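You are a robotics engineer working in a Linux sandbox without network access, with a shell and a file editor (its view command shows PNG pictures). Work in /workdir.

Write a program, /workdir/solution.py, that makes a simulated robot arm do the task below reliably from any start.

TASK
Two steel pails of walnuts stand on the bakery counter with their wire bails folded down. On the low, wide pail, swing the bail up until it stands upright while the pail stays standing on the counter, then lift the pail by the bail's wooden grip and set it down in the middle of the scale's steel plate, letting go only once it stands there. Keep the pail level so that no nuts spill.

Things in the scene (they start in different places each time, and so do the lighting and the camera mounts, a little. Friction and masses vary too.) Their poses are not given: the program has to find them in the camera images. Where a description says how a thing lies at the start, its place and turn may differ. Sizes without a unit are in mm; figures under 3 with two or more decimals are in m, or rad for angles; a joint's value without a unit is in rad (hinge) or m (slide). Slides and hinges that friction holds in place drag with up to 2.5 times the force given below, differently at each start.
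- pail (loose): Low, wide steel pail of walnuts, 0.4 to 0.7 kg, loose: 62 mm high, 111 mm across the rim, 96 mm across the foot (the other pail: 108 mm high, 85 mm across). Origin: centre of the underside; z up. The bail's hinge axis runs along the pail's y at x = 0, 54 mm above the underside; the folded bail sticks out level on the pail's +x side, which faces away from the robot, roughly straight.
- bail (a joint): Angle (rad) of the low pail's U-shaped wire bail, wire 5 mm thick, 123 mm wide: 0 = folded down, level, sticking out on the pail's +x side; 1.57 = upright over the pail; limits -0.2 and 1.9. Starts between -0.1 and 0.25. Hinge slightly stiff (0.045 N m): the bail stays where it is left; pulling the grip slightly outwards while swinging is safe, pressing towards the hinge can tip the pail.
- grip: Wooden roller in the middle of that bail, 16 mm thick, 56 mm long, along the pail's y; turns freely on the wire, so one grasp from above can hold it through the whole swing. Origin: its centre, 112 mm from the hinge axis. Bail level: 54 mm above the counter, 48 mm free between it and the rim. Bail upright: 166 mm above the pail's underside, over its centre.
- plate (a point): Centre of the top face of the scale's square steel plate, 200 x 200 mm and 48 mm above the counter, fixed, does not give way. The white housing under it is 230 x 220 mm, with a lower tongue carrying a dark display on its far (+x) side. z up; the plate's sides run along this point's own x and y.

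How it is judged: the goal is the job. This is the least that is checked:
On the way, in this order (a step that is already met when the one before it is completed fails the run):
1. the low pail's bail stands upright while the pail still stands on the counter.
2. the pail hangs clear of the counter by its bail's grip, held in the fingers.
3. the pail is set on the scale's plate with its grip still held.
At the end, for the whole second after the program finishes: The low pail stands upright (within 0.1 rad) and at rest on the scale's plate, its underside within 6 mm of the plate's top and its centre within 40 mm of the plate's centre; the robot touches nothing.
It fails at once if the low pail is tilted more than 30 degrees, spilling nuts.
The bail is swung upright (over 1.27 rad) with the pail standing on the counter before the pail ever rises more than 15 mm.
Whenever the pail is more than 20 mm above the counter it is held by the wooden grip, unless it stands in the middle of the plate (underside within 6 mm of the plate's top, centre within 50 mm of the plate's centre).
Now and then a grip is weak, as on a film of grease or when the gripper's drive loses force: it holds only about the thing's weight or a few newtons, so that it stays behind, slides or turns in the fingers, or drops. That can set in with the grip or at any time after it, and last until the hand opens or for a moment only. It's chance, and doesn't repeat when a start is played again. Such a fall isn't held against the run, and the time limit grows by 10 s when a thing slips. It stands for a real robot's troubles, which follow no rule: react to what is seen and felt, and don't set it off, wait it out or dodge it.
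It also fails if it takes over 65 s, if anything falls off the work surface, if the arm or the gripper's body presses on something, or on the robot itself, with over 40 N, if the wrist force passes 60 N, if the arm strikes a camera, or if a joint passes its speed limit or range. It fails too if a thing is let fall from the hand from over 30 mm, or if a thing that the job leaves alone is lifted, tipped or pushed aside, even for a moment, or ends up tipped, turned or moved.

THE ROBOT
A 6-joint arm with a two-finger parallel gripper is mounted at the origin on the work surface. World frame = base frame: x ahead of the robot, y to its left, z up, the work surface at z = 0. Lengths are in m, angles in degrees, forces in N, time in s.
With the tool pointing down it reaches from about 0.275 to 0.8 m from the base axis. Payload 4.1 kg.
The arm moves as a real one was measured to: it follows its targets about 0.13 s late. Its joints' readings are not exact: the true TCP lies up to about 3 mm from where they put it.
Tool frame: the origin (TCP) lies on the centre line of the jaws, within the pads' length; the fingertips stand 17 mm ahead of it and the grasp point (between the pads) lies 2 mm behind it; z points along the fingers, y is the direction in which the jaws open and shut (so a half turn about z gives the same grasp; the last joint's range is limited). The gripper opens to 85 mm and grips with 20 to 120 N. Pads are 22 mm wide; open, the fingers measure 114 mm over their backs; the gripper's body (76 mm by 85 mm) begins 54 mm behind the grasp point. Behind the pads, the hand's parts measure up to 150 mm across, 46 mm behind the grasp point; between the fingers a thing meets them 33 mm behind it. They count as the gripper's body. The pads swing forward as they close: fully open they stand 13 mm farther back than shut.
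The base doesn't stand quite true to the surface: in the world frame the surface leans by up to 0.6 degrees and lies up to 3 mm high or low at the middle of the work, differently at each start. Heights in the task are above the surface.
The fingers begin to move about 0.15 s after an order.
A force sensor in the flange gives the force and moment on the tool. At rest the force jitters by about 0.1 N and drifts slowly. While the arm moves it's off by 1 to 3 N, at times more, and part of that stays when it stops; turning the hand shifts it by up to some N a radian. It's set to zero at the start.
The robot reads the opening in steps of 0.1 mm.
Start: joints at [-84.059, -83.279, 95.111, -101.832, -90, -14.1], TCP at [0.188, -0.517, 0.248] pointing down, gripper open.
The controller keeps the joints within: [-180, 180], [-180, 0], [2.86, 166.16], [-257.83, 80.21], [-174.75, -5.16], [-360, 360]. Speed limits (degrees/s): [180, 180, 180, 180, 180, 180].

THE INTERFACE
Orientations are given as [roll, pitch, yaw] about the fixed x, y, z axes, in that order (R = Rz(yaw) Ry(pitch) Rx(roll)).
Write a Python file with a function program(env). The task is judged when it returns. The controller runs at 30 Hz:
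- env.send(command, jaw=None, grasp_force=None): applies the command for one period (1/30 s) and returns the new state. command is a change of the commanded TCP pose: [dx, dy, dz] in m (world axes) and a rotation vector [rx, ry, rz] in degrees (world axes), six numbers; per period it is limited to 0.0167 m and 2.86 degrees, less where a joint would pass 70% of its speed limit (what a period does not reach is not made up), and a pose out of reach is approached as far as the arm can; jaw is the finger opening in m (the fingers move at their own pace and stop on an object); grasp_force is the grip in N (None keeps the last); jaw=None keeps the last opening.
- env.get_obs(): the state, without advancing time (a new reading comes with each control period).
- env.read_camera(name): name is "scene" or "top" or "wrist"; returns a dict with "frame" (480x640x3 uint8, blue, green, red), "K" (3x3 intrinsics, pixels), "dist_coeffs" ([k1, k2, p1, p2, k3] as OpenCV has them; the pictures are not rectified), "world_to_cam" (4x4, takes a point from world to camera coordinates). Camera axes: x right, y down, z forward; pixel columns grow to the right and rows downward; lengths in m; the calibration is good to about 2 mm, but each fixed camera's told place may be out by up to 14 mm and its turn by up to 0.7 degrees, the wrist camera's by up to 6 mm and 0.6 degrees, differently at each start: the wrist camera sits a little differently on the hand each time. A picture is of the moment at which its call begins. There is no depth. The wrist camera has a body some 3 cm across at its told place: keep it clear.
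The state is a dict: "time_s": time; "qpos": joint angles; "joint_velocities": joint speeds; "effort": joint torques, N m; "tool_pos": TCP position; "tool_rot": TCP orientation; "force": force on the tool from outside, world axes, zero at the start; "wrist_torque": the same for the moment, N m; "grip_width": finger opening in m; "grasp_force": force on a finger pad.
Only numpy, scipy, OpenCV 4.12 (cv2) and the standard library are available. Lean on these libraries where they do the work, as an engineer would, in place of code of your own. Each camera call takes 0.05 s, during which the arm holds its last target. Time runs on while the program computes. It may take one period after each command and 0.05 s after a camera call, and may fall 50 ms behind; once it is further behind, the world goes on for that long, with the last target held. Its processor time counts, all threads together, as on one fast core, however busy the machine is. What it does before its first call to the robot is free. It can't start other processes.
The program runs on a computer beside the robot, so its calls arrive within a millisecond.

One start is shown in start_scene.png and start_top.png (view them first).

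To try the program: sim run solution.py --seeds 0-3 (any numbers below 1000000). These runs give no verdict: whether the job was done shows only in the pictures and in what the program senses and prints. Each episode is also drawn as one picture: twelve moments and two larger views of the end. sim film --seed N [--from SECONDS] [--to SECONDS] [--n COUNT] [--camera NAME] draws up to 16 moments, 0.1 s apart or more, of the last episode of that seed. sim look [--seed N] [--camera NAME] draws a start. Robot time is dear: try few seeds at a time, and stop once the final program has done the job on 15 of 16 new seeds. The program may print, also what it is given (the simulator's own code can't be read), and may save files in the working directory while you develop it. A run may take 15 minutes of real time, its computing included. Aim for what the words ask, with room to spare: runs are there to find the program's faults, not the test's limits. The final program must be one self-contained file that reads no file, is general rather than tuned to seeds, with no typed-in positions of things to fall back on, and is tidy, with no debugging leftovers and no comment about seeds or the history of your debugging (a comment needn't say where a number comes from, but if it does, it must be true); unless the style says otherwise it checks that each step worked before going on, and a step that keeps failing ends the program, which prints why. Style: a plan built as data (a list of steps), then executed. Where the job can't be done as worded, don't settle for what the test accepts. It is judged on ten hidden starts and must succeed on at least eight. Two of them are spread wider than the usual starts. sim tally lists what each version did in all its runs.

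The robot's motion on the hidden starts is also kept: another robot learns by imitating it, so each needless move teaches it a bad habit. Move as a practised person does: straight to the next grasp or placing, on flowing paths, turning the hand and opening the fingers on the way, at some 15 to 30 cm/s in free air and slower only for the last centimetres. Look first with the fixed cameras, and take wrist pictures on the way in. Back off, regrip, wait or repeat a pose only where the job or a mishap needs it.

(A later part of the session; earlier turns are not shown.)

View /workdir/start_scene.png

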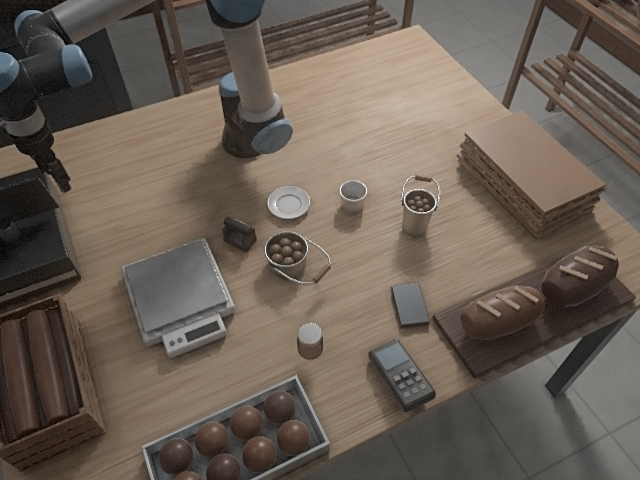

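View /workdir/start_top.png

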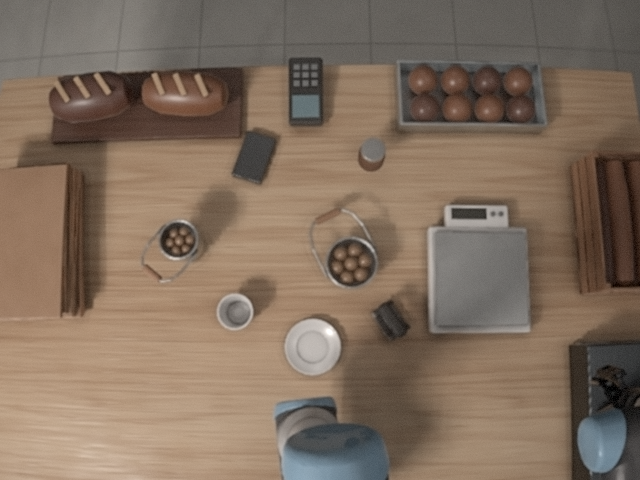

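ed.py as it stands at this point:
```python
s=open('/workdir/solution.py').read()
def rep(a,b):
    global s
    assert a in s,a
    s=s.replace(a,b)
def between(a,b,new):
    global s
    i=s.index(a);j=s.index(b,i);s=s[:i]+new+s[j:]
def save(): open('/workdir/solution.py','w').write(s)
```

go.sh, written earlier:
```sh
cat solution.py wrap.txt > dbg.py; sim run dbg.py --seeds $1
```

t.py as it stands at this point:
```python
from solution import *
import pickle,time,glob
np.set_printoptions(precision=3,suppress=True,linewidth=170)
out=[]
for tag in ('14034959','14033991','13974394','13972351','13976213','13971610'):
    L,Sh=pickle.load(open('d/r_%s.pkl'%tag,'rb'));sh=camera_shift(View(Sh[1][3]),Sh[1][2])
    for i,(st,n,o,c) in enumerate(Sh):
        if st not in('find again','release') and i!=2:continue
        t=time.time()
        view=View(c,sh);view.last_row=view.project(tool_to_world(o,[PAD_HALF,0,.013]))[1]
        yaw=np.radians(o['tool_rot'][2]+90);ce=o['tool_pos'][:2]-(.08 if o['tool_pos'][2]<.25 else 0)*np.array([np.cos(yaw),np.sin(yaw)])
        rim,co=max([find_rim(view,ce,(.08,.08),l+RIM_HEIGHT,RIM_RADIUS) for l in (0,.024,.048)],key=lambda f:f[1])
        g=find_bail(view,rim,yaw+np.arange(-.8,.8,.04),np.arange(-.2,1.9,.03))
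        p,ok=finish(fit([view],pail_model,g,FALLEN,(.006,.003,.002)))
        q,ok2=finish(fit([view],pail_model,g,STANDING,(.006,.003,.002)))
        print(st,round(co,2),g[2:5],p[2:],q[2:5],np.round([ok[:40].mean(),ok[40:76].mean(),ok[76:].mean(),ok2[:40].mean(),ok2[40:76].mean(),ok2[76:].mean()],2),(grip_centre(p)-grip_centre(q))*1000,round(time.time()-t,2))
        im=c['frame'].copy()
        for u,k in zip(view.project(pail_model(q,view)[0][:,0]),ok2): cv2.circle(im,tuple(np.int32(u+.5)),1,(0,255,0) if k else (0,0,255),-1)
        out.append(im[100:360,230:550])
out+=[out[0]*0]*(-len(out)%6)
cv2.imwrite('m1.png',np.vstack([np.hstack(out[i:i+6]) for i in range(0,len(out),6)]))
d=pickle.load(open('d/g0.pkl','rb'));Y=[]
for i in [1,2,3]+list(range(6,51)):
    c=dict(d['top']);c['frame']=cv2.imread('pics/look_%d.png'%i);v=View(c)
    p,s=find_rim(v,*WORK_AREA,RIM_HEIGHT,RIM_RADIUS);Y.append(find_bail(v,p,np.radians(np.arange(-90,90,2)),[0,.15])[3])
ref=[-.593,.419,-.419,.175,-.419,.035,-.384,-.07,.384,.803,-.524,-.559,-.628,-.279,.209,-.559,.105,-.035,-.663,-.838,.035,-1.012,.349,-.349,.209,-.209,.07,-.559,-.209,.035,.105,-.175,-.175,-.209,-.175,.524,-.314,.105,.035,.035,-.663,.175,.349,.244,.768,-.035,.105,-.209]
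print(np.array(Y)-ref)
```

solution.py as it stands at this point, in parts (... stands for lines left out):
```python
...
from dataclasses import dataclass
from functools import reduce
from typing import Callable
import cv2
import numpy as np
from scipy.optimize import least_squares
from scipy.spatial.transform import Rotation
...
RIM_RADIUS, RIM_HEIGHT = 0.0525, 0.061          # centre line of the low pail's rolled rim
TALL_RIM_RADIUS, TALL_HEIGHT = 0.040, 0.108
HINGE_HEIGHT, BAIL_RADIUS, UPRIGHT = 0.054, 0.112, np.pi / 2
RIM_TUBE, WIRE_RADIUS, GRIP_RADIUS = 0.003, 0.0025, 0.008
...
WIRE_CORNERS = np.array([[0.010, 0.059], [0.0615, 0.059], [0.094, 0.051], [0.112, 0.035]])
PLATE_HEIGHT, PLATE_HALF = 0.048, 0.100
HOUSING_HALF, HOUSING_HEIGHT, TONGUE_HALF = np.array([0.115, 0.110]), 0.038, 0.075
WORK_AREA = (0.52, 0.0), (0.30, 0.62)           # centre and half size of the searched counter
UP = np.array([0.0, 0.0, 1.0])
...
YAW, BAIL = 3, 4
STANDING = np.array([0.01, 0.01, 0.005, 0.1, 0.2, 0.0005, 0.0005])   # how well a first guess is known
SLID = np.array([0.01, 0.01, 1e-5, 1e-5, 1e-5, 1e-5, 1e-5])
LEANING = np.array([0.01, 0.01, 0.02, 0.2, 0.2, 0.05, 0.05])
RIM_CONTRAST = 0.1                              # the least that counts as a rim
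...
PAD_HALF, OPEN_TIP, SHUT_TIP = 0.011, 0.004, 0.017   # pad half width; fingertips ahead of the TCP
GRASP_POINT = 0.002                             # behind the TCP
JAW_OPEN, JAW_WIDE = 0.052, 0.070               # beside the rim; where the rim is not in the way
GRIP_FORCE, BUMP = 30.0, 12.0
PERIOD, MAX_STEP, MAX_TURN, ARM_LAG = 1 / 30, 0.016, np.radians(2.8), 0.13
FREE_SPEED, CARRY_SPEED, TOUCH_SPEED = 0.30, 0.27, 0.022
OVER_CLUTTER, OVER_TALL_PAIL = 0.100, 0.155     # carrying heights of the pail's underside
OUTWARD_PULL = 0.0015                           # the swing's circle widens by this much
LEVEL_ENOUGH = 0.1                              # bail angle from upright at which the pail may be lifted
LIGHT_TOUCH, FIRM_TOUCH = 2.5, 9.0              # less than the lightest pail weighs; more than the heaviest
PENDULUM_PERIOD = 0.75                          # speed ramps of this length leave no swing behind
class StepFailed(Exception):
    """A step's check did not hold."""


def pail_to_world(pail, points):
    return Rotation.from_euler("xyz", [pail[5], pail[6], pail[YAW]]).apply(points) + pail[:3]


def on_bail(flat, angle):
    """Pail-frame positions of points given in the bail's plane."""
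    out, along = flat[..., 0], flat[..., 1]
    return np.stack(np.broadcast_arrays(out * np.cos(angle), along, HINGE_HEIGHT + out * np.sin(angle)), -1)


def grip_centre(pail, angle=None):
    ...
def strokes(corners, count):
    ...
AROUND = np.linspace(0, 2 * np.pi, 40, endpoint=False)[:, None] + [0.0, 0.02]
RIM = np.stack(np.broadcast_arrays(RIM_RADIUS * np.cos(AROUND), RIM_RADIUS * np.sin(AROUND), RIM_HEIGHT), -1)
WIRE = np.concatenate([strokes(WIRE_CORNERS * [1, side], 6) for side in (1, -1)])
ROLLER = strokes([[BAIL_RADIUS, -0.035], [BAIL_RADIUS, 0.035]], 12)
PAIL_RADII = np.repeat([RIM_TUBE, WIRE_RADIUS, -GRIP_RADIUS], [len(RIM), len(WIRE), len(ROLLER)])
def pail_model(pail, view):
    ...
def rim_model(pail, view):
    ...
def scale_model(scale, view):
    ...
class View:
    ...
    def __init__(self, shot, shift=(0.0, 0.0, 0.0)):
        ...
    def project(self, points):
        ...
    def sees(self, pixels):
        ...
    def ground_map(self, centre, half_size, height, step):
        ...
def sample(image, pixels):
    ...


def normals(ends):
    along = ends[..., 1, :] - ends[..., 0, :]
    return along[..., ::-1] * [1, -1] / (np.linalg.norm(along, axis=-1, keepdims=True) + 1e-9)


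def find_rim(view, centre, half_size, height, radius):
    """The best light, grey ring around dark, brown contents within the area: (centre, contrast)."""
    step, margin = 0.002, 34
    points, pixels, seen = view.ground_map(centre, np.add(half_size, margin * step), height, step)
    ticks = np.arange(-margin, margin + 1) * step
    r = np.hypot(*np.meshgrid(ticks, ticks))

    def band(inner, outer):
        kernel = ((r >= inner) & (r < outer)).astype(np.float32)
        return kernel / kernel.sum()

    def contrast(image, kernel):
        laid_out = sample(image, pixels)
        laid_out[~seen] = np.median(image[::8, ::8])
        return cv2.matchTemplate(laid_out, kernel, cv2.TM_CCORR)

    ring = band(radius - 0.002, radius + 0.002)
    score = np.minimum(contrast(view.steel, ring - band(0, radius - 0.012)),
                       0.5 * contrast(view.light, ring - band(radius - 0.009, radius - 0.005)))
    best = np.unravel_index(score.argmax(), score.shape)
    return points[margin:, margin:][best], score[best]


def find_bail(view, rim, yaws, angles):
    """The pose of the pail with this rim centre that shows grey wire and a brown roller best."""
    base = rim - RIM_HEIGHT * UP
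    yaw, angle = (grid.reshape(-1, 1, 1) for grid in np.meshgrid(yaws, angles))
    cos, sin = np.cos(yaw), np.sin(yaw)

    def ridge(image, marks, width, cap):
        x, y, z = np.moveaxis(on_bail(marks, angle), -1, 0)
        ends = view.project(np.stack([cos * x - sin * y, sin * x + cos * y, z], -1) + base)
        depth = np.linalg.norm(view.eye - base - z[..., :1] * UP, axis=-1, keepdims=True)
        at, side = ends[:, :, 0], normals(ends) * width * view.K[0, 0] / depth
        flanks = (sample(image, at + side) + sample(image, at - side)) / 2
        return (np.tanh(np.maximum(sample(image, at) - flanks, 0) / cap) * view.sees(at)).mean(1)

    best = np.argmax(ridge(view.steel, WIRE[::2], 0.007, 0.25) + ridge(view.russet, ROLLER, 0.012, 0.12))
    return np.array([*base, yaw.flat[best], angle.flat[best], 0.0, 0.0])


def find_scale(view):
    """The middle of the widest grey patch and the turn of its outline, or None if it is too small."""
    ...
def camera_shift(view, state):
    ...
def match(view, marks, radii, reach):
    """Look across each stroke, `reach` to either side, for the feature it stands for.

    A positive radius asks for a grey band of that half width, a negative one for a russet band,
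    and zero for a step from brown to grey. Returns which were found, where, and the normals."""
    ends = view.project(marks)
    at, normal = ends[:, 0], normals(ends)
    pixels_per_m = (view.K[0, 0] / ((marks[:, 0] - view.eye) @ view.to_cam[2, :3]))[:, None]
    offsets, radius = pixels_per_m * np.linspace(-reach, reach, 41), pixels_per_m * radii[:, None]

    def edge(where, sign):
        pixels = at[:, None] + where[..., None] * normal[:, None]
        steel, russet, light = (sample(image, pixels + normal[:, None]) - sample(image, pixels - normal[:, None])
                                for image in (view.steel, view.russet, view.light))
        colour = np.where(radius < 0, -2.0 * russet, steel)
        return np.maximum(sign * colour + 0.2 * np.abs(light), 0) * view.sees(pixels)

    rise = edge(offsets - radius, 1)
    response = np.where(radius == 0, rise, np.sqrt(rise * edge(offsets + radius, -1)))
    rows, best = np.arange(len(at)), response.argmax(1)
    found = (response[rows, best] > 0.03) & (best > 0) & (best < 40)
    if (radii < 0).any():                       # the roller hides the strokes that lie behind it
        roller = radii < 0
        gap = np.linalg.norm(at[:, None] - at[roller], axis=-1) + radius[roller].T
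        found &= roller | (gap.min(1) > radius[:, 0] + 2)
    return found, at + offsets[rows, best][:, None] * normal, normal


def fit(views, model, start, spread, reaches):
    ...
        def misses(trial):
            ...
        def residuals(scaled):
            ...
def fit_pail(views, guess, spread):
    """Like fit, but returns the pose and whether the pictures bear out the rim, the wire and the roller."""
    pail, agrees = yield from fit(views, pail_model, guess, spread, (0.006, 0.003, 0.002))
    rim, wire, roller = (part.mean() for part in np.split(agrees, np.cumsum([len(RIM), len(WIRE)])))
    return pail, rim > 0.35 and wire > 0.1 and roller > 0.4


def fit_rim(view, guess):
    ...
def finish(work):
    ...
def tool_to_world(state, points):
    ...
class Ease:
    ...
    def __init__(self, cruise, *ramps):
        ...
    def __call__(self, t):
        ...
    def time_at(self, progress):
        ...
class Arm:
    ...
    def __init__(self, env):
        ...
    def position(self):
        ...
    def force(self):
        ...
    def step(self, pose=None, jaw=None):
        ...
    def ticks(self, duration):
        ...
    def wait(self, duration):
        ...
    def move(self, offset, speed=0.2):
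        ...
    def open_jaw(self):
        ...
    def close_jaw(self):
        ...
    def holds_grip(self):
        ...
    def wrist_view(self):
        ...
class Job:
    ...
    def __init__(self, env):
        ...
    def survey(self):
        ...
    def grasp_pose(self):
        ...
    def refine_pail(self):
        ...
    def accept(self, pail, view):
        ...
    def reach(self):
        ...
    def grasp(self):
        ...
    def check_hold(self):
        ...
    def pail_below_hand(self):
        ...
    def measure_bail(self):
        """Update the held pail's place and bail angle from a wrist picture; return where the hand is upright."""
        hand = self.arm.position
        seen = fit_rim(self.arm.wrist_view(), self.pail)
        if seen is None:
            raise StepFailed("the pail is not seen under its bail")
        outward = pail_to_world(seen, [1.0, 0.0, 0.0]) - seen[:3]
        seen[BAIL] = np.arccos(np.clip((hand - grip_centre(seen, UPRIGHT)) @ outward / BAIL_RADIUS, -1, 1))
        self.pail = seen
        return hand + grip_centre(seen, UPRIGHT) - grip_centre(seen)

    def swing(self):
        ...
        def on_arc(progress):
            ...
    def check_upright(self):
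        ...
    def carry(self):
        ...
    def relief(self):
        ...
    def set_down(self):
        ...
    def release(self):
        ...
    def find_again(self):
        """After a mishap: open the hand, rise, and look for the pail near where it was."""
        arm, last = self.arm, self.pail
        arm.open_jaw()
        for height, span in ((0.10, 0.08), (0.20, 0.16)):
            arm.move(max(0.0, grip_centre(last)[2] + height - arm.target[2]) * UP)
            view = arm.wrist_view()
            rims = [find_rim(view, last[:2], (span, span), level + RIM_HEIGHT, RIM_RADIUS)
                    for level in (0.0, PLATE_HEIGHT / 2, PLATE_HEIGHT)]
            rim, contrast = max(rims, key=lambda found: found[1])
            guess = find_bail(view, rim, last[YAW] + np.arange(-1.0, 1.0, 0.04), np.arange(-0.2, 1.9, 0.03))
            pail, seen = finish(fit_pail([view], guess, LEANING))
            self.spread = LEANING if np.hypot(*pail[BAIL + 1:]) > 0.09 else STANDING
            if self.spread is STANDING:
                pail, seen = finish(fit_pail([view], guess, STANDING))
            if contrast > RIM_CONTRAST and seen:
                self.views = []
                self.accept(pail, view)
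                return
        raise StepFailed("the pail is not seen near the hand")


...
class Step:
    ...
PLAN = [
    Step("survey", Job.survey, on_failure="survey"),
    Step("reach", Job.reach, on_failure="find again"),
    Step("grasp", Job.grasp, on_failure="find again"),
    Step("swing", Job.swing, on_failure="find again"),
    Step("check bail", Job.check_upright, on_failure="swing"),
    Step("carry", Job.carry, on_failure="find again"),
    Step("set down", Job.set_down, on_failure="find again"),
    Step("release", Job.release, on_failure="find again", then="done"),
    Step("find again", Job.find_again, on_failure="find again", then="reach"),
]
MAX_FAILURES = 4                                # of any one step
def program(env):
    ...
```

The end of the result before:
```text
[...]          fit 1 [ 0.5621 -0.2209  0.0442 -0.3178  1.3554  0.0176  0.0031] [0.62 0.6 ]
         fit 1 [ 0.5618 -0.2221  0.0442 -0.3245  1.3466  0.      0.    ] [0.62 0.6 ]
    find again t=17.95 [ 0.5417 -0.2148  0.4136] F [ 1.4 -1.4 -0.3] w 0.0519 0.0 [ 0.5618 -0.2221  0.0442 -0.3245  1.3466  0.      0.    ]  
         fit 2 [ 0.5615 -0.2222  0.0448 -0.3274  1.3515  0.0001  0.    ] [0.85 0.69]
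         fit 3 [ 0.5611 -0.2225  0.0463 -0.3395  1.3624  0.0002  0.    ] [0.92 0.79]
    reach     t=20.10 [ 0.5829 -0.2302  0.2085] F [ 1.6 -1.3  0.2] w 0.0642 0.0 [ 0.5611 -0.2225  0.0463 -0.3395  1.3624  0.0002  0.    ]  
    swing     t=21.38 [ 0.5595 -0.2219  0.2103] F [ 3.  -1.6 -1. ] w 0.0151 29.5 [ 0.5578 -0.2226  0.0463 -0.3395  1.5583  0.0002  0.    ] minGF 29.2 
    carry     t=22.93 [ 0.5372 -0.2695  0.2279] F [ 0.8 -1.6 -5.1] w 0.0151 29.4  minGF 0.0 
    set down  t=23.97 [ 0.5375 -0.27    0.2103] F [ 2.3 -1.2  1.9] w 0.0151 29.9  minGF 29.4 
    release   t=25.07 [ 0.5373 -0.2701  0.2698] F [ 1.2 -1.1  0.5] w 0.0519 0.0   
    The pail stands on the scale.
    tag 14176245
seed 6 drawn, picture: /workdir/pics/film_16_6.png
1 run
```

```bash
cd /workdir; sed -i "s/for tag in (.*/for tag in ('14176245','14149576'):/; s/and i!=2:/or st=='release':/; /^d=pickle/,\$d" t.py; sed -i "s/out.append(im\[100:360,230:550\])/out+=[im[100:360,230:450],cv2.cvtColor(np.uint8(np.clip(view.russet*1200,0,255)),8)[100:360,230:450]]/" t.py; python3 t.py
```

View /workdir/m1.png

```text
Traceback (most recent call last):
  File "/workdir/t.py", line 14, in <module>
    p,ok=finish(fit([view],pail_model,g,FALLEN,(.006,.003,.002)))
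                                        ^^^^^^
NameError: name 'FALLEN' is not defined
```

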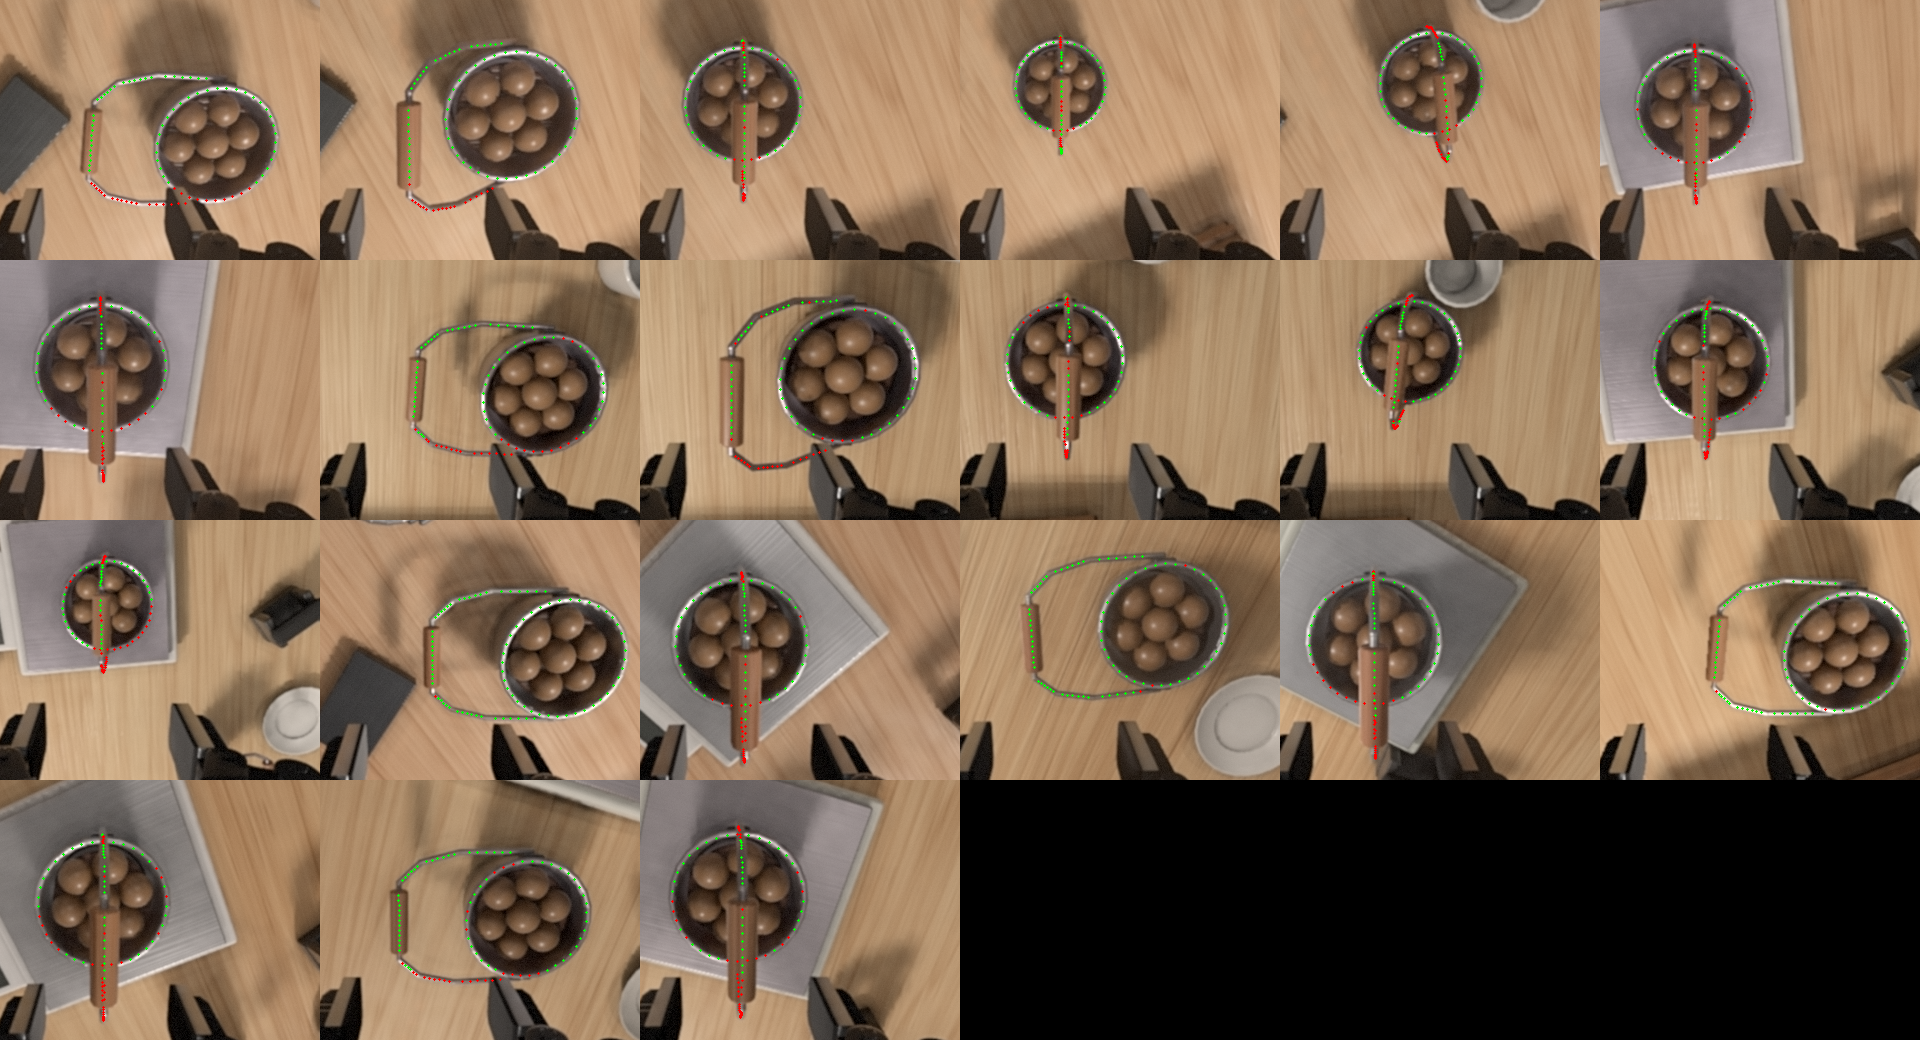

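```bash
cd /workdir; sed -i 's/FALLEN/LEANING/' t.py; python3 t.py
```

View /workdir/m1.png

```text
find again 0.38 [ 0.   -0.45  1.54] [ 0.001 -0.469  1.534  0.069 -0.009] [ 0.001 -0.454  1.535] [0.88 0.61 0.25 0.9  0.5  0.33] [-4.418 -6.473 -0.653] 0.08
find again 0.37 [ 0.   -0.45  1.54] [-0.001 -0.468  1.543  0.057  0.004] [ 0.    -0.451  1.537] [0.88 0.75 0.25 0.88 0.56 0.33] [-3.088 -5.291 -1.512] 0.07
find again 0.37 [ 0.   -0.45  1.54] [-0.001 -0.472  1.542  0.044 -0.002] [ 0.001 -0.445  1.535] [0.9  0.69 0.33 0.88 0.58 0.42] [-3.022 -3.702 -1.678] 0.07
find again 0.37 [ 0.   -0.45  1.54] [-0.001 -0.466  1.545  0.051  0.003] [ 0.    -0.443  1.534] [0.88 0.72 0.25 0.88 0.61 0.25] [-3.14  -4.378 -1.818] 0.07
find again 0.38 [ 0.048 -0.4    1.33 ] [ 0.043 -0.362  1.398  0.074  0.016] [ 0.048 -0.399  1.392] [0.65 0.31 0.75 0.75 0.36 0.67] [-1.455 -6.506 -5.223] 0.07
find again 0.37 [ 0.048 -0.36   1.33 ] [ 0.046 -0.336  1.362  0.019 -0.   ] [ 0.045 -0.332  1.353] [0.62 0.64 0.33 0.62 0.61 0.33] [-1.433 -1.635  0.878] 0.07
find again 0.39 [ 0.    -0.053  0.61 ] [ 0.001 -0.016  0.542 -0.01  -0.041] [-0.002 -0.013  0.568] [0.82 0.44 0.92 0.82 0.47 1.  ] [ 0.009 -0.36   4.386] 0.08
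find again 0.38 [ 0.    -0.014  1.6  ] [ 0.002 -0.026  1.581 -0.02   0.001] [ 0.001 -0.025  1.581] [0.78 0.36 0.83 0.78 0.33 0.83] [0.181 2.075 0.571] 0.07
find again 0.38 [ 0.    -0.103  1.48 ] [-0.    -0.12   1.434 -0.011 -0.036] [-0.001 -0.119  1.469] [0.82 0.53 0.83 0.82 0.5  0.83] [0.261 1.1   0.89 ] 0.08
find again 0.44 [ 0.048 -0.079  1.6  ] [ 0.044 -0.159  1.593 -0.017  0.035] [ 0.044 -0.155  1.557] [0.78 0.22 0.92 0.72 0.25 0.92] [0.272 1.714 0.556] 0.08
```

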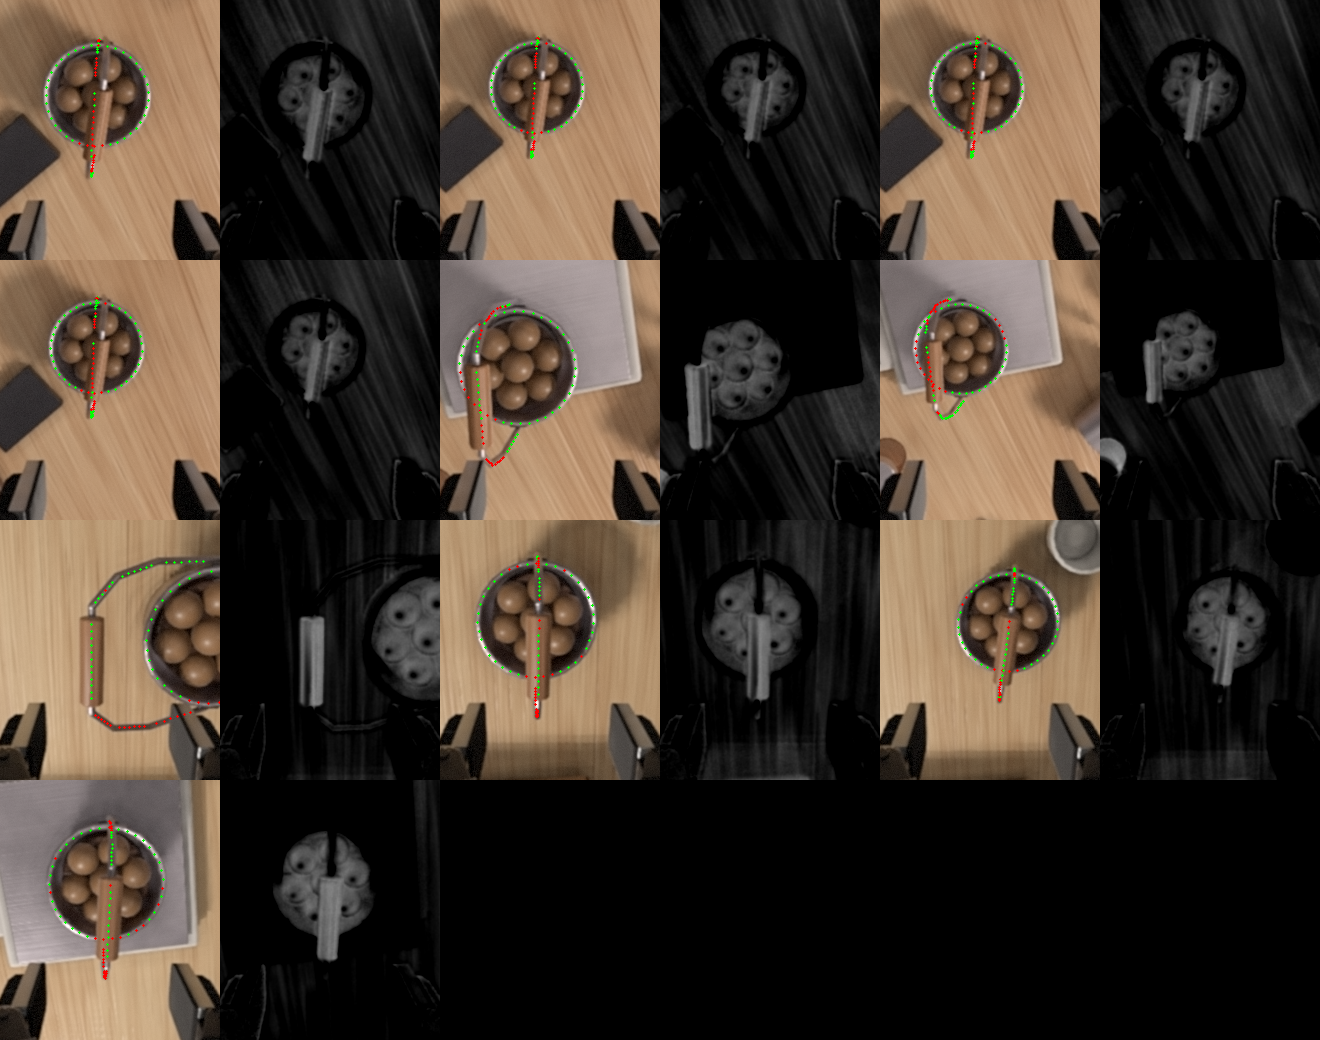

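```bash
cd /workdir; python3 - <<'E'
from ed import *
rep('''def find_rim(''','''def face_on(view, marks):
    """Which strokes are seen from the side; one that points at the camera has no reliable outline."""
    along, sight = marks[..., 1, :] - marks[..., 0, :], marks[..., 0, :] - view.eye
    return (along * sight).sum(-1) ** 2 < 0.88 * (along ** 2).sum(-1) * (sight ** 2).sum(-1)


def find_rim(''')
rep("& (best > 0) & (best < 40)","& (best > 0) & (best < 40) & face_on(view, marks)")
rep("colour = np.where(radius < 0, -2.0 * russet, steel)","colour = np.where(radius < 0, 0.5 * steel - russet, steel)")
between("        ends = view.project(np.stack([cos","    best = np.argmax(ridge",'''        placed = np.stack([cos * x - sin * y, sin * x + cos * y, z], -1) + base
        ends, depth = view.project(placed), np.linalg.norm(placed[:, :, :1] - view.eye, axis=-1)
        at, side = ends[:, :, 0], normals(ends) * width * view.K[0, 0] / depth
        height = sample(image, at) - (sample(image, at + side) + sample(image, at - side)) / 2
        return (np.tanh(np.maximum(height, 0) / cap) * view.sees(at) * face_on(view, placed)).mean(1)

''')
save()
E
sed -i "s/for tag in (.*/for tag in ('14176245','14149576','14034959','14033991','13974394','13972351','13976213','13971610'):/; s/ or st=='release':/:/; s/out+=\[im.*/out.append(cv2.resize(im[100:340,230:470],None,fx=1.3,fy=1.3))/" t.py; python3 t.py
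```

View /workdir/m1.png

```text
find again 0.38 [ 0.   -0.61  1.54] [ 0.002 -0.532  1.566 -0.021  0.001] [ 0.001 -0.525  1.568] [0.9  0.17 0.58 0.9  0.17 0.5 ] [1.36  1.701 0.611] 0.09
find again 0.37 [ 0.   -0.57  1.54] [ 0.001 -0.516  1.574 -0.009  0.006] [ 0.001 -0.518  1.568] [0.9  0.28 0.58 0.9  0.31 0.58] [0.486 0.89  0.012] 0.08
find again 0.37 [ 0.   -0.61  1.54] [ 0.001 -0.607  1.536  0.001  0.005] [ 0.001 -0.607  1.53 ] [0.9  0.31 0.   0.88 0.31 0.08] [-0.118 -0.014  0.542] 0.08
find again 0.37 [ 0.   -0.61  1.54] [ 0.001 -0.606  1.539 -0.003  0.009] [ 0.001 -0.606  1.531] [0.9  0.31 0.   0.9  0.31 0.  ] [0.194 0.223 0.149] 0.08
find again 0.38 [ 0.048 -0.4    1.33 ] [ 0.044 -0.364  1.4    0.069  0.022] [ 0.048 -0.398  1.39 ] [0.65 0.22 0.92 0.72 0.25 1.  ] [-1.257 -6.246 -4.394] 0.08
find again 0.37 [ 0.048 -0.36   1.33 ] [ 0.045 -0.353  1.371  0.034  0.002] [ 0.044 -0.317  1.352] [0.62 0.42 0.75 0.62 0.42 0.58] [-3.549 -3.858  1.573] 0.08
release 0.4 [ 0.048 -0.379  1.54 ] [ 0.045 -0.36   1.57   0.033  0.008] [ 0.046 -0.369  1.56 ] [0.75 0.19 0.67 0.8  0.22 0.67] [-1.452 -3.102 -1.035] 0.08
find again 0.39 [ 0.    -0.053  0.61 ] [ 0.001 -0.017  0.542 -0.01  -0.041] [-0.002 -0.014  0.569] [0.82 0.44 0.92 0.82 0.47 1.  ] [ 0.014 -0.348  4.26 ] 0.08
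find again 0.38 [ 0.    -0.014  1.6  ] [ 0.002 -0.024  1.582 -0.032  0.   ] [ 0.001 -0.028  1.583] [0.78 0.28 0.67 0.8  0.14 0.75] [0.248 3.647 0.792] 0.08
find again 0.38 [ 0.    -0.103  1.48 ] [ 0.001 -0.117  1.439 -0.035 -0.032] [-0.001 -0.117  1.47 ] [0.82 0.28 0.83 0.82 0.17 0.83] [0.556 3.347 1.64 ] 0.08
find again 0.44 [ 0.048 -0.119  1.57 ] [ 0.044 -0.164  1.583 -0.021  0.026] [ 0.043 -0.16   1.555] [0.7  0.22 0.83 0.72 0.17 0.67] [0.392 2.044 0.779] 0.08
release 0.45 [ 0.048 -0.074  1.6  ] [ 0.041 -0.143  1.602  0.002  0.02 ] [ 0.043 -0.126  1.581] [0.57 0.14 0.58 0.65 0.17 0.5 ] [ 0.54   0.529 -2.533] 0.08
find again 0.38 [ 0.    -0.438  0.73 ] [ 0.003 -0.442  0.771 -0.009  0.012] [ 0.003 -0.434  0.76 ] [1.   0.5  1.   0.98 0.5  1.  ] [ 0.035 -0.135 -0.001] 0.08
find again 0.36 [ 0.    -0.444  1.54 ] [ 0.002 -0.432  1.588  0.003  0.028] [ 0.002 -0.43   1.558] [0.9  0.14 0.58 0.9  0.14 0.58] [-0.246 -0.269  0.176] 0.08
find again 0.35 [ 0.    -0.484  1.54 ] [-0.    -0.43   1.572  0.015  0.016] [ 0.    -0.426  1.556] [0.92 0.31 0.58 0.92 0.31 0.75] [-0.786 -1.412 -0.378] 0.08
find again 0.35 [ 0.    -0.264  1.54 ] [ 0.002 -0.298  1.528  0.016 -0.011] [ 0.002 -0.305  1.538] [0.9  0.28 0.75 0.9  0.28 0.75] [-0.662 -1.529 -0.481] 0.08
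find again 0.35 [ 0.048 -0.251  1.54 ] [ 0.049 -0.203  1.563  0.008 -0.018] [ 0.049 -0.203  1.58 ] [0.55 0.17 0.58 0.52 0.17 0.67] [-0.333 -0.709 -0.108] 0.08
release 0.35 [0.048 0.002 1.54 ] [ 0.05   0.064  1.554 -0.013 -0.004] [0.049 0.058 1.558] [0.65 0.22 0.42 0.7  0.17 0.42] [-0.235  1.177  1.212] 0.09
find again 0.41 [ 0.    -0.056  0.67 ] [ 0.002 -0.019  0.609 -0.014 -0.037] [-0.001 -0.012  0.637] [0.82 0.39 0.92 0.88 0.42 0.92] [ 0.129 -0.333  3.449] 0.08
find again 0.38 [ 0.    -0.019  1.57 ] [ 0.001 -0.022  1.533 -0.041 -0.028] [ 0.    -0.019  1.563] [0.8  0.28 0.58 0.8  0.11 0.67] [0.292 4.546 0.826] 0.08
find again 0.38 [ 0.    -0.034  1.39 ] [ 0.002 -0.063  1.336 -0.036 -0.044] [ 0.    -0.101  1.374] [0.85 0.19 0.75 0.8  0.28 0.58] [-0.455  4.74   1.318] 0.08
find again 0.43 [ 0.048 -0.127  1.45 ] [ 0.042 -0.079  1.482  0.016 -0.005] [ 0.043 -0.079  1.488] [0.75 0.17 0.58 0.75 0.17 0.58] [-0.031 -1.615 -1.071] 0.08
find again 0.43 [ 0.048 -0.087  1.48 ] [ 0.042 -0.093  1.468 -0.014 -0.01 ] [ 0.043 -0.083  1.481] [0.57 0.19 0.75 0.57 0.17 0.83] [ 0.574  1.366 -1.566] 0.08
release 0.42 [ 0.048 -0.657  1.54 ] [ 0.046 -0.566  1.565 -0.011 -0.01 ] [ 0.045 -0.568  1.575] [0.78 0.33 0.42 0.75 0.31 0.5 ] [0.481 0.928 0.251] 0.08
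release 0.34 [0.048 0.438 1.57 ] [ 0.045  0.46   1.568 -0.009 -0.013] [0.045 0.455 1.579] [0.6  0.31 0.42 0.65 0.28 0.5 ] [-0.844  1.175 -0.041] 0.08
release 0.44 [ 0.048 -0.473  1.54 ] [ 0.044 -0.423  1.579 -0.013  0.018] [ 0.043 -0.42   1.562] [0.65 0.28 0.33 0.62 0.28 0.42] [0.82  1.377 0.178] 0.08
release 0.42 [0.048 0.199 1.57 ] [0.043 0.245 1.615 0.    0.029] [0.042 0.246 1.586] [0.68 0.17 0.33 0.68 0.25 0.33] [ 0.122 -0.156  0.85 ] 0.08
```

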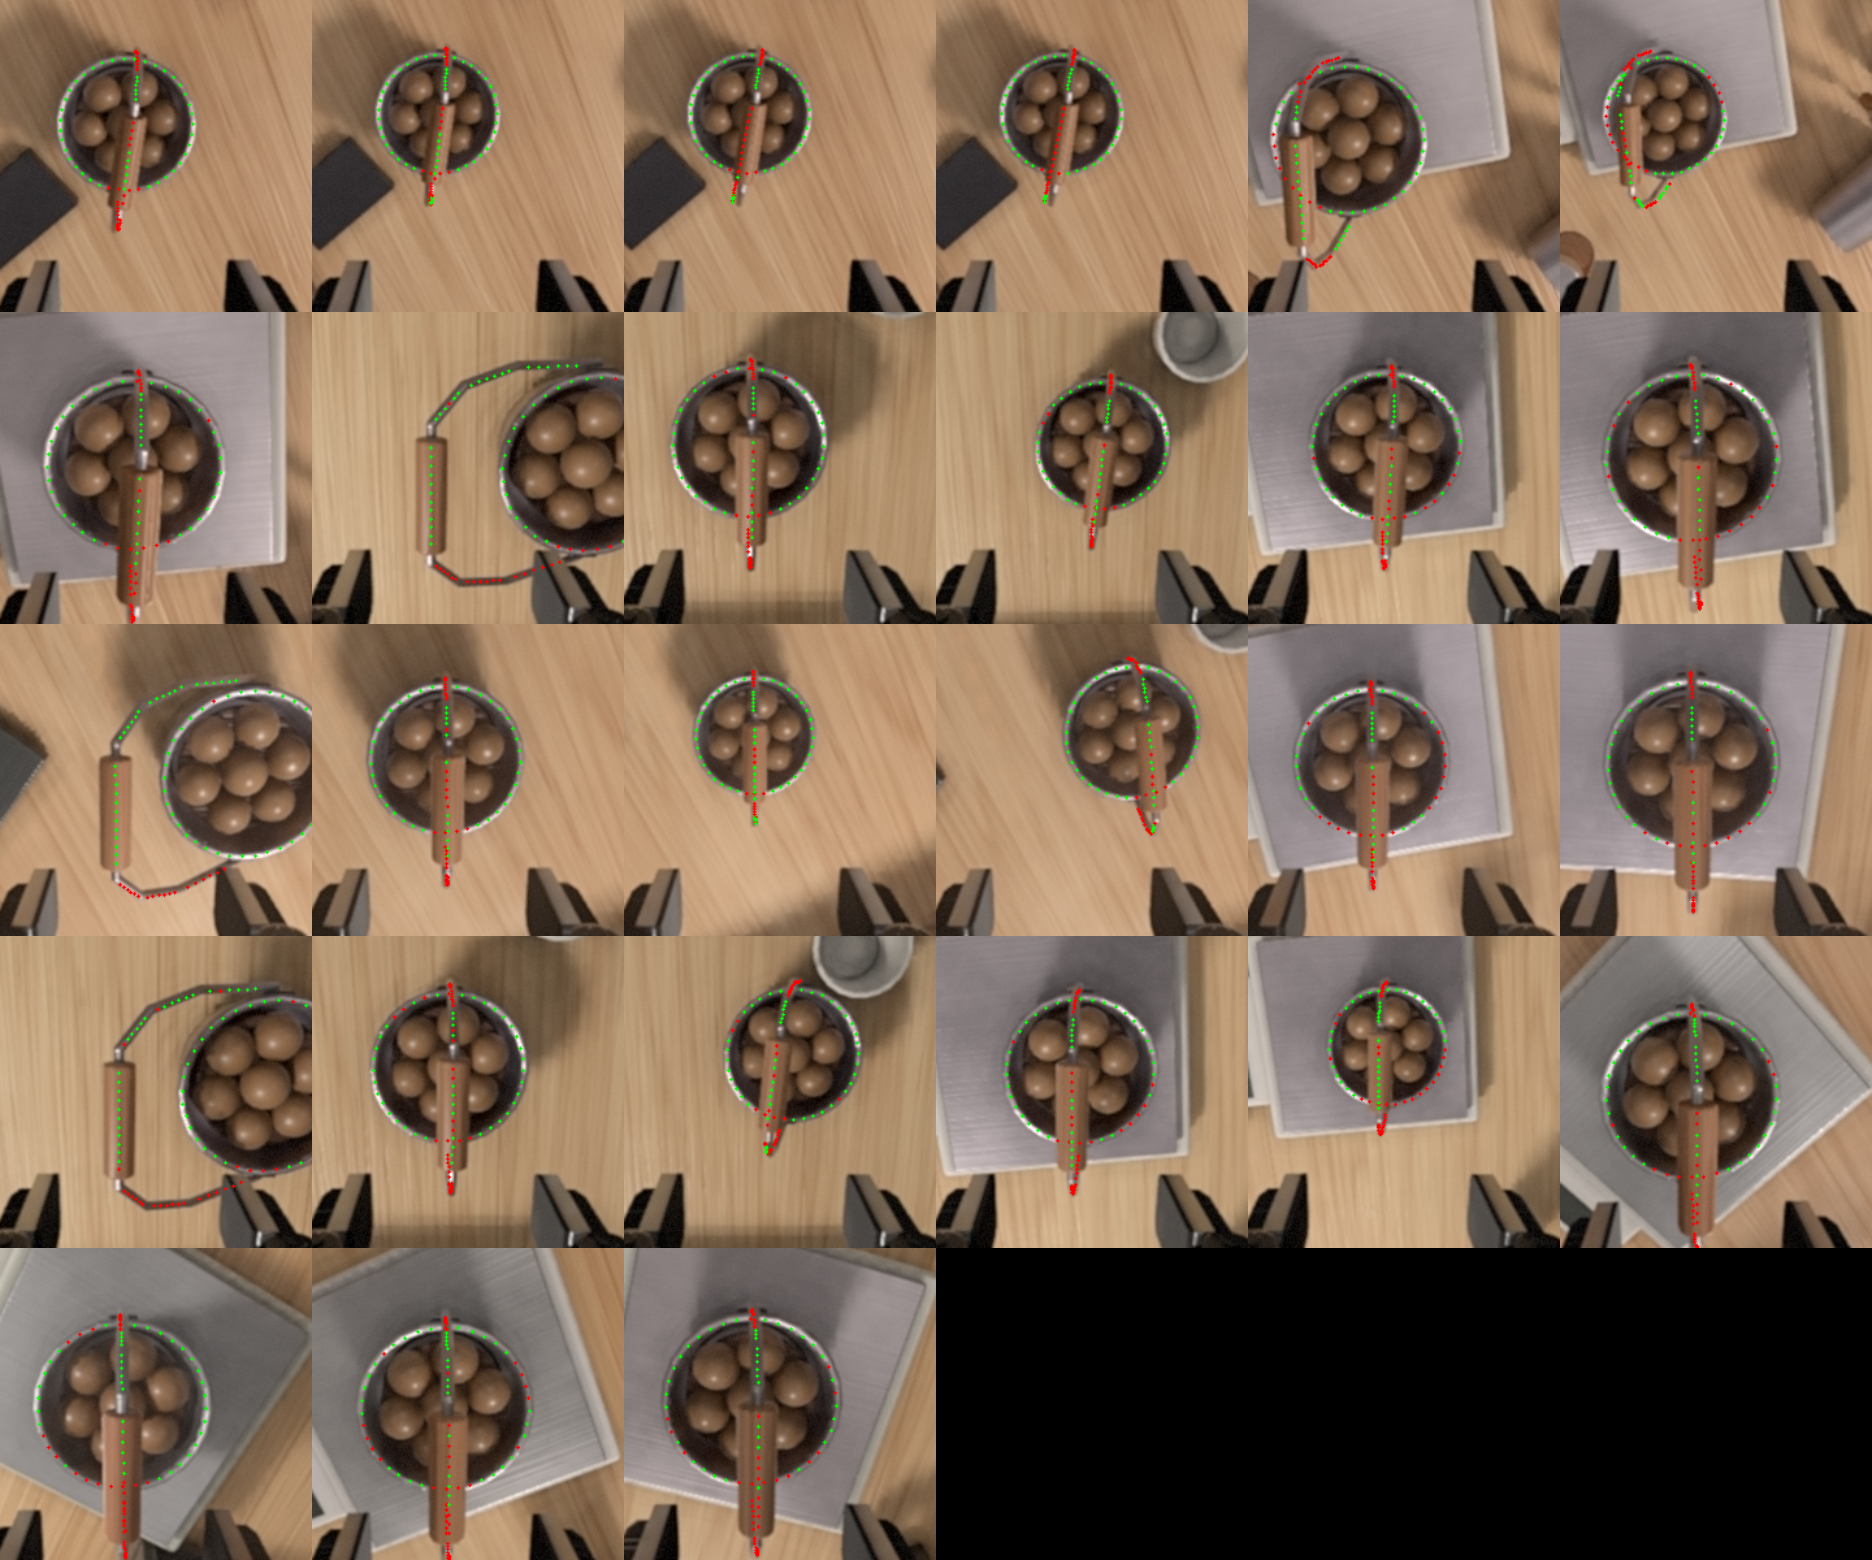

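```bash
cd /workdir; python3 - <<'E'
from ed import *
rep("rim > 0.35 and wire > 0.1 and roller > 0.4","rim > 0.35 and wire > 0.05 and roller > 0.3")
rep('''        for height, span in ((0.10, 0.08), (0.20, 0.16)):
            arm.move(max(0.0, grip_centre(last)[2] + height - arm.target[2]) * UP)
''','''        for height, aside, span in ((0.10, 0.0, 0.08), (0.18, 0.06, 0.16)):
            arm.move(max(0.0, grip_centre(last)[2] + height - arm.target[2]) * UP + aside * outward(last))
''')
rep('''look for the pail near where it was."""''','''look for the pail, if need be again from higher up and aside."""''')
rep('''def on_bail(''','''def outward(pail):
    """The direction in which the folded bail sticks out."""
    return pail_to_world(pail, [1.0, 0.0, 0.0]) - pail[:3]


def on_bail(''')
rep('''        outward = pail_to_world(seen, [1.0, 0.0, 0.0]) - seen[:3]
''','')
rep("@ outward / BAIL_RADIUS","@ outward(seen) / BAIL_RADIUS")
save()
s=open('wrap.txt').read()
s=s.replace("'minGF %.1f'%min([x[2]['grasp_force'] for x in e.log if x[0]==st.name] or [0])","'minGF %.1f'%min([x[2]['grasp_force'] for x in e.log[n0:]] or [0])+' maxFz %.1f'%max([x[2]['force'][2] for x in e.log[n0:]] or [0])").replace("e.step=st.name\n","e.step=st.name;n0=len(e.log)\n")
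open('wrap.txt','w').write(s)
E
sh go.sh 100-107 ""
```

```text
seed 100: ran (15.13 s, 0.12 s of it while the program computed)
  peaks (forces smoothed over 0.04 s; joint_speed as a share of its limit): {'wrist_N': 12.92, 'joint_speed': 0.3}
  printed:
    reach     t=4.72 [0.6089 0.1953 0.0702] F [-1.4 -0.4 -0.2] w 0.0462 0.0 [ 0.5033  0.2283  0.0012 -0.3026  0.1467 -0.     -0.    ]  
    swing     t=6.70 [0.4895 0.2327 0.1705] F [ 0.5  0.5 -2. ] w 0.0148 29.6 [ 0.4771  0.2364  0.0012 -0.3026  1.4545 -0.     -0.    ] minGF 29.6 maxFz 2.8 
    Step 'check bail' failed: the bail does not stand upright.
    swing     t=7.57 [0.4764 0.2367 0.1711] F [-0.6  0.1 -3.3] w 0.0148 29.5 [ 0.4694  0.2386  0.0011 -0.3026  1.5059 -0.     -0.    ] minGF 29.5 maxFz -0.8 
    carry     t=11.75 [ 0.4243 -0.2953  0.2347] F [-0.7  1.  -4.7] w 0.0148 29.4  minGF 29.4 maxFz -2.3 
    set down  t=12.68 [ 0.4247 -0.2955  0.2187] F [-0.2  1.2  2.5] w 0.0148 30.1  minGF 29.4 maxFz 15.8 
    release   t=13.78 [ 0.4245 -0.2955  0.2783] F [-0.6  0.1  0.5] w 0.0519 0.0   
    The pail stands on the scale.
    tag 14237601
seed 101: ran (12.81 s, 0.12 s of it while the program computed)
  peaks (forces smoothed over 0.04 s; joint_speed as a share of its limit): {'wrist_N': 13.95, 'joint_speed': 0.2}
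  printed:
    reach     t=4.62 [0.6817 0.0468 0.0503] F [-0.5 -0.4  0.6] w 0.0462 0.0 [ 0.5941 -0.0229 -0.0026  0.6712  0.0026  0.     -0.0001]  
    swing     t=6.71 [ 0.5921 -0.0246  0.1636] F [-0.3  2.3  2.9] w 0.0149 29.5 [ 0.5923 -0.0258 -0.0026  0.6712  1.5649  0.     -0.0001] minGF 29.2 maxFz 4.3 
    carry     t=9.29 [ 0.4653 -0.2476  0.2297] F [-1.6 -0.6 -7.5] w 0.0149 29.3  minGF 29.3 maxFz 2.4 
    set down  t=10.36 [ 0.4655 -0.2479  0.2111] F [-1.9  1.   3.4] w 0.0149 30.2  minGF 29.3 maxFz 15.7 
    release   t=11.46 [ 0.4655 -0.2479  0.2706] F [-1.4 -0.   0.5] w 0.0519 0.0   
    The pail stands on the scale.
    tag 14232674
seed 102: ran (15.52 s, 0.1 s of it while the program computed)
  peaks (forces smoothed over 0.04 s; joint_speed as a share of its limit): {'wrist_N': 11.1, 'joint_speed': 0.32}
  printed:
    reach     t=4.97 [0.4566 0.3202 0.0614] F [1.1 0.9 0.9] w 0.0506 0.0 [ 0.3454  0.313  -0.0011  0.0653  0.0865 -0.     -0.0001]  
    swing     t=7.05 [0.3492 0.3132 0.1623] F [0.  0.1 0.6] w 0.0149 29.9 [ 0.3475  0.3127 -0.0011  0.0653  1.5552 -0.     -0.0001] minGF 29.2 maxFz 0.7 
    carry     t=11.90 [ 0.4073 -0.3964  0.2275] F [ 0.6  0.8 -7.4] w 0.0149 29.3  minGF 29.2 maxFz 1.7 
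    set down  t=13.07 [ 0.4076 -0.3967  0.2064] F [0.7 1.4 1.6] w 0.0149 30.0  minGF 29.3 maxFz 13.2 
    release   t=14.17 [ 0.4075 -0.3967  0.266 ] F [ 0.2  0.4 -0.8] w 0.0519 0.0   
    The pail stands on the scale.
    tag 14234143
seed 103: ran (12.68 s)
  peaks (forces smoothed over 0.04 s; joint_speed as a share of its limit): {'wrist_N': 11.49, 'joint_speed': 0.2}
  printed:
    reach     t=4.17 [ 0.6268 -0.0297  0.0749] F [0.8 0.1 0.2] w 0.0462 0.0 [ 0.5392 -0.0942 -0.0041  0.6343  0.2375 -0.0001 -0.    ]  
    swing     t=6.12 [ 0.5399 -0.0935  0.1597] F [ 0.4  0.8 -3.9] w 0.0149 29.3 [ 0.5365 -0.0971 -0.0041  0.6343  1.5273 -0.0001 -0.    ] minGF 29.2 maxFz 0.4 
    carry     t=9.03 [ 0.4019 -0.4128  0.2283] F [ 0.5  1.  -4.7] w 0.0149 29.3  minGF 29.2 maxFz -2.6 
    set down  t=10.23 [ 0.4021 -0.4131  0.2064] F [-0.7  0.3  2. ] w 0.0149 29.9  minGF 29.3 maxFz 12.5 
    release   t=11.33 [ 0.402  -0.4131  0.266 ] F [-0.1  0.3 -0.2] w 0.0519 0.0   
    The pail stands on the scale.
    tag 14232750
seed 104: ran (15.48 s, 0.1 s of it while the program computed)
  peaks (forces smoothed over 0.04 s; joint_speed as a share of its limit): {'wrist_N': 6.45, 'joint_speed': 0.39}
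  printed:
    reach     t=4.50 [0.4866 0.1313 0.0725] F [-0.6 -1.7  0.1] w 0.0462 0.0 [ 0.4055  0.206   0.0005 -0.7442  0.1736  0.     -0.    ]  
    swing     t=6.48 [0.4056 0.2058 0.1643] F [-0.5 -0.9 -2.8] w 0.0149 29.4 [ 0.3965  0.2133  0.0005 -0.7442  1.4655  0.     -0.    ] minGF 29.2 maxFz 1.0 
    Step 'check bail' failed: the bail does not stand upright.
    swing     t=7.35 [0.3967 0.2138 0.1646] F [-0.6 -1.8 -3.6] w 0.0149 29.4 [ 0.3887  0.2212  0.0005 -0.7442  1.4734  0.     -0.    ] minGF 29.3 maxFz -1.6 
    carry     t=11.90 [ 0.5151 -0.4083  0.2284] F [-1.1 -0.9 -5.2] w 0.0149 29.3  minGF 29.3 maxFz -2.5 
    set down  t=13.03 [ 0.5153 -0.4085  0.2077] F [ 0.4 -1.4  0.6] w 0.0149 29.8  minGF 29.3 maxFz 7.7 
    release   t=14.13 [ 0.5153 -0.4085  0.2674] F [-1.  -0.5  0.1] w 0.0519 0.0   
    The pail stands on the scale.
    tag 14248691
seed 105: ran (14.89 s, 0.14 s of it while the program computed)
  peaks (forces smoothed over 0.04 s; joint_speed as a share of its limit): {'wrist_N': 15.88, 'joint_speed': 0.29}
  printed:
    reach     t=5.11 [0.5217 0.2781 0.0547] F [1.6 0.3 0. ] w 0.0462 0.0 [ 0.4099  0.2724  0.0007  0.0506  0.0125 -0.     -0.0001]  
    swing     t=7.19 [0.4058 0.2725 0.1672] F [1.8 0.2 0.2] w 0.0149 29.2 [ 0.4063  0.2721  0.0007  0.0506  1.5748 -0.     -0.0001] minGF 29.2 maxFz 5.9 
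    carry     t=11.54 [ 0.388  -0.3058  0.2307] F [ 1.7 -0.8 -5.6] w 0.0149 29.3  minGF 29.2 maxFz 0.3 
    set down  t=12.44 [ 0.3883 -0.3061  0.2157] F [2.2 0.5 2.7] w 0.0149 30.1  minGF 29.3 maxFz 19.0 
    release   t=13.54 [ 0.3882 -0.3061  0.2752] F [ 1.6 -0.4 -0.1] w 0.0519 0.0   
    The pail stands on the scale.
    tag 14249002
seed 106: ran (13.47 s, 0.06 s of it while the program computed)
  peaks (forces smoothed over 0.04 s; joint_speed as a share of its limit): {'wrist_N': 10.3, 'joint_speed': 0.27}
  printed:
    reach     t=4.33 [0.5582 0.0589 0.0483] F [ 0.8 -0.   1.1] w 0.0462 0.0 [ 0.4464  0.0625 -0.0023 -0.0317 -0.0179 -0.     -0.0001]  
    swing     t=6.44 [0.4444 0.0624 0.1639] F [1.8 0.1 3.2] w 0.0149 29.6 [ 0.4445  0.0632 -0.0023 -0.0317  1.5713 -0.     -0.0001] minGF 29.2 maxFz 4.6 
    carry     t=9.93 [ 0.4546 -0.2777  0.2301] F [ 1.5 -0.7 -4. ] w 0.0149 29.3  minGF 29.2 maxFz 3.1 
    set down  t=11.03 [ 0.4549 -0.2778  0.2102] F [ 1.2 -0.2  1.5] w 0.0149 29.8  minGF 29.3 maxFz 12.4 
    release   t=12.12 [ 0.4548 -0.2779  0.2699] F [ 1.3 -0.6  0.7] w 0.0519 0.0   
    The pail stands on the scale.
    tag 14247546
seed 107: ran (14.72 s, 0.07 s of it while the program computed)
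  peaks (forces smoothed over 0.04 s; joint_speed as a share of its limit): {'wrist_N': 8.83, 'joint_speed': 0.29}
  printed:
    reach     t=4.78 [0.5717 0.2139 0.0458] F [-0.2  0.6  0.3] w 0.0462 0.0 [ 0.4606  0.226  -0.0025 -0.1079 -0.0394 -0.     -0.0001]  
    swing     t=6.89 [0.4561 0.2267 0.1641] F [1.5 0.7 1.9] w 0.0149 29.4 [ 0.4555  0.2275 -0.0025 -0.1079  1.5645 -0.     -0.0001] minGF 29.2 maxFz 5.3 
    carry     t=11.31 [ 0.5287 -0.3654  0.2312] F [-0.4 -0.5 -5.1] w 0.0149 29.3  minGF 29.2 maxFz 1.3 
    set down  t=12.28 [ 0.529  -0.3656  0.214 ] F [0.6 0.9 1.4] w 0.0149 29.8  minGF 29.3 maxFz 9.7 
    release   t=13.38 [ 0.5289 -0.3656  0.2737] F [ 0.   0.2 -0.1] w 0.0519 0.0   
    The pail stands on the scale.
    tag 14253109
seed 100 drawn, picture: /workdir/pics/film_24_100.png
seed 101 drawn, picture: /workdir/pics/film_24_101.png
seed 102 drawn, picture: /workdir/pics/film_24_102.png
seed 103 drawn, picture: /workdir/pics/film_24_103.png
seed 104 drawn, picture: /workdir/pics/film_24_104.png
seed 105 drawn, picture: /workdir/pics/film_24_105.png
seed 106 drawn, picture: /workdir/pics/film_24_106.png
seed 107 drawn, picture: /workdir/pics/film_24_107.png
8 run
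```

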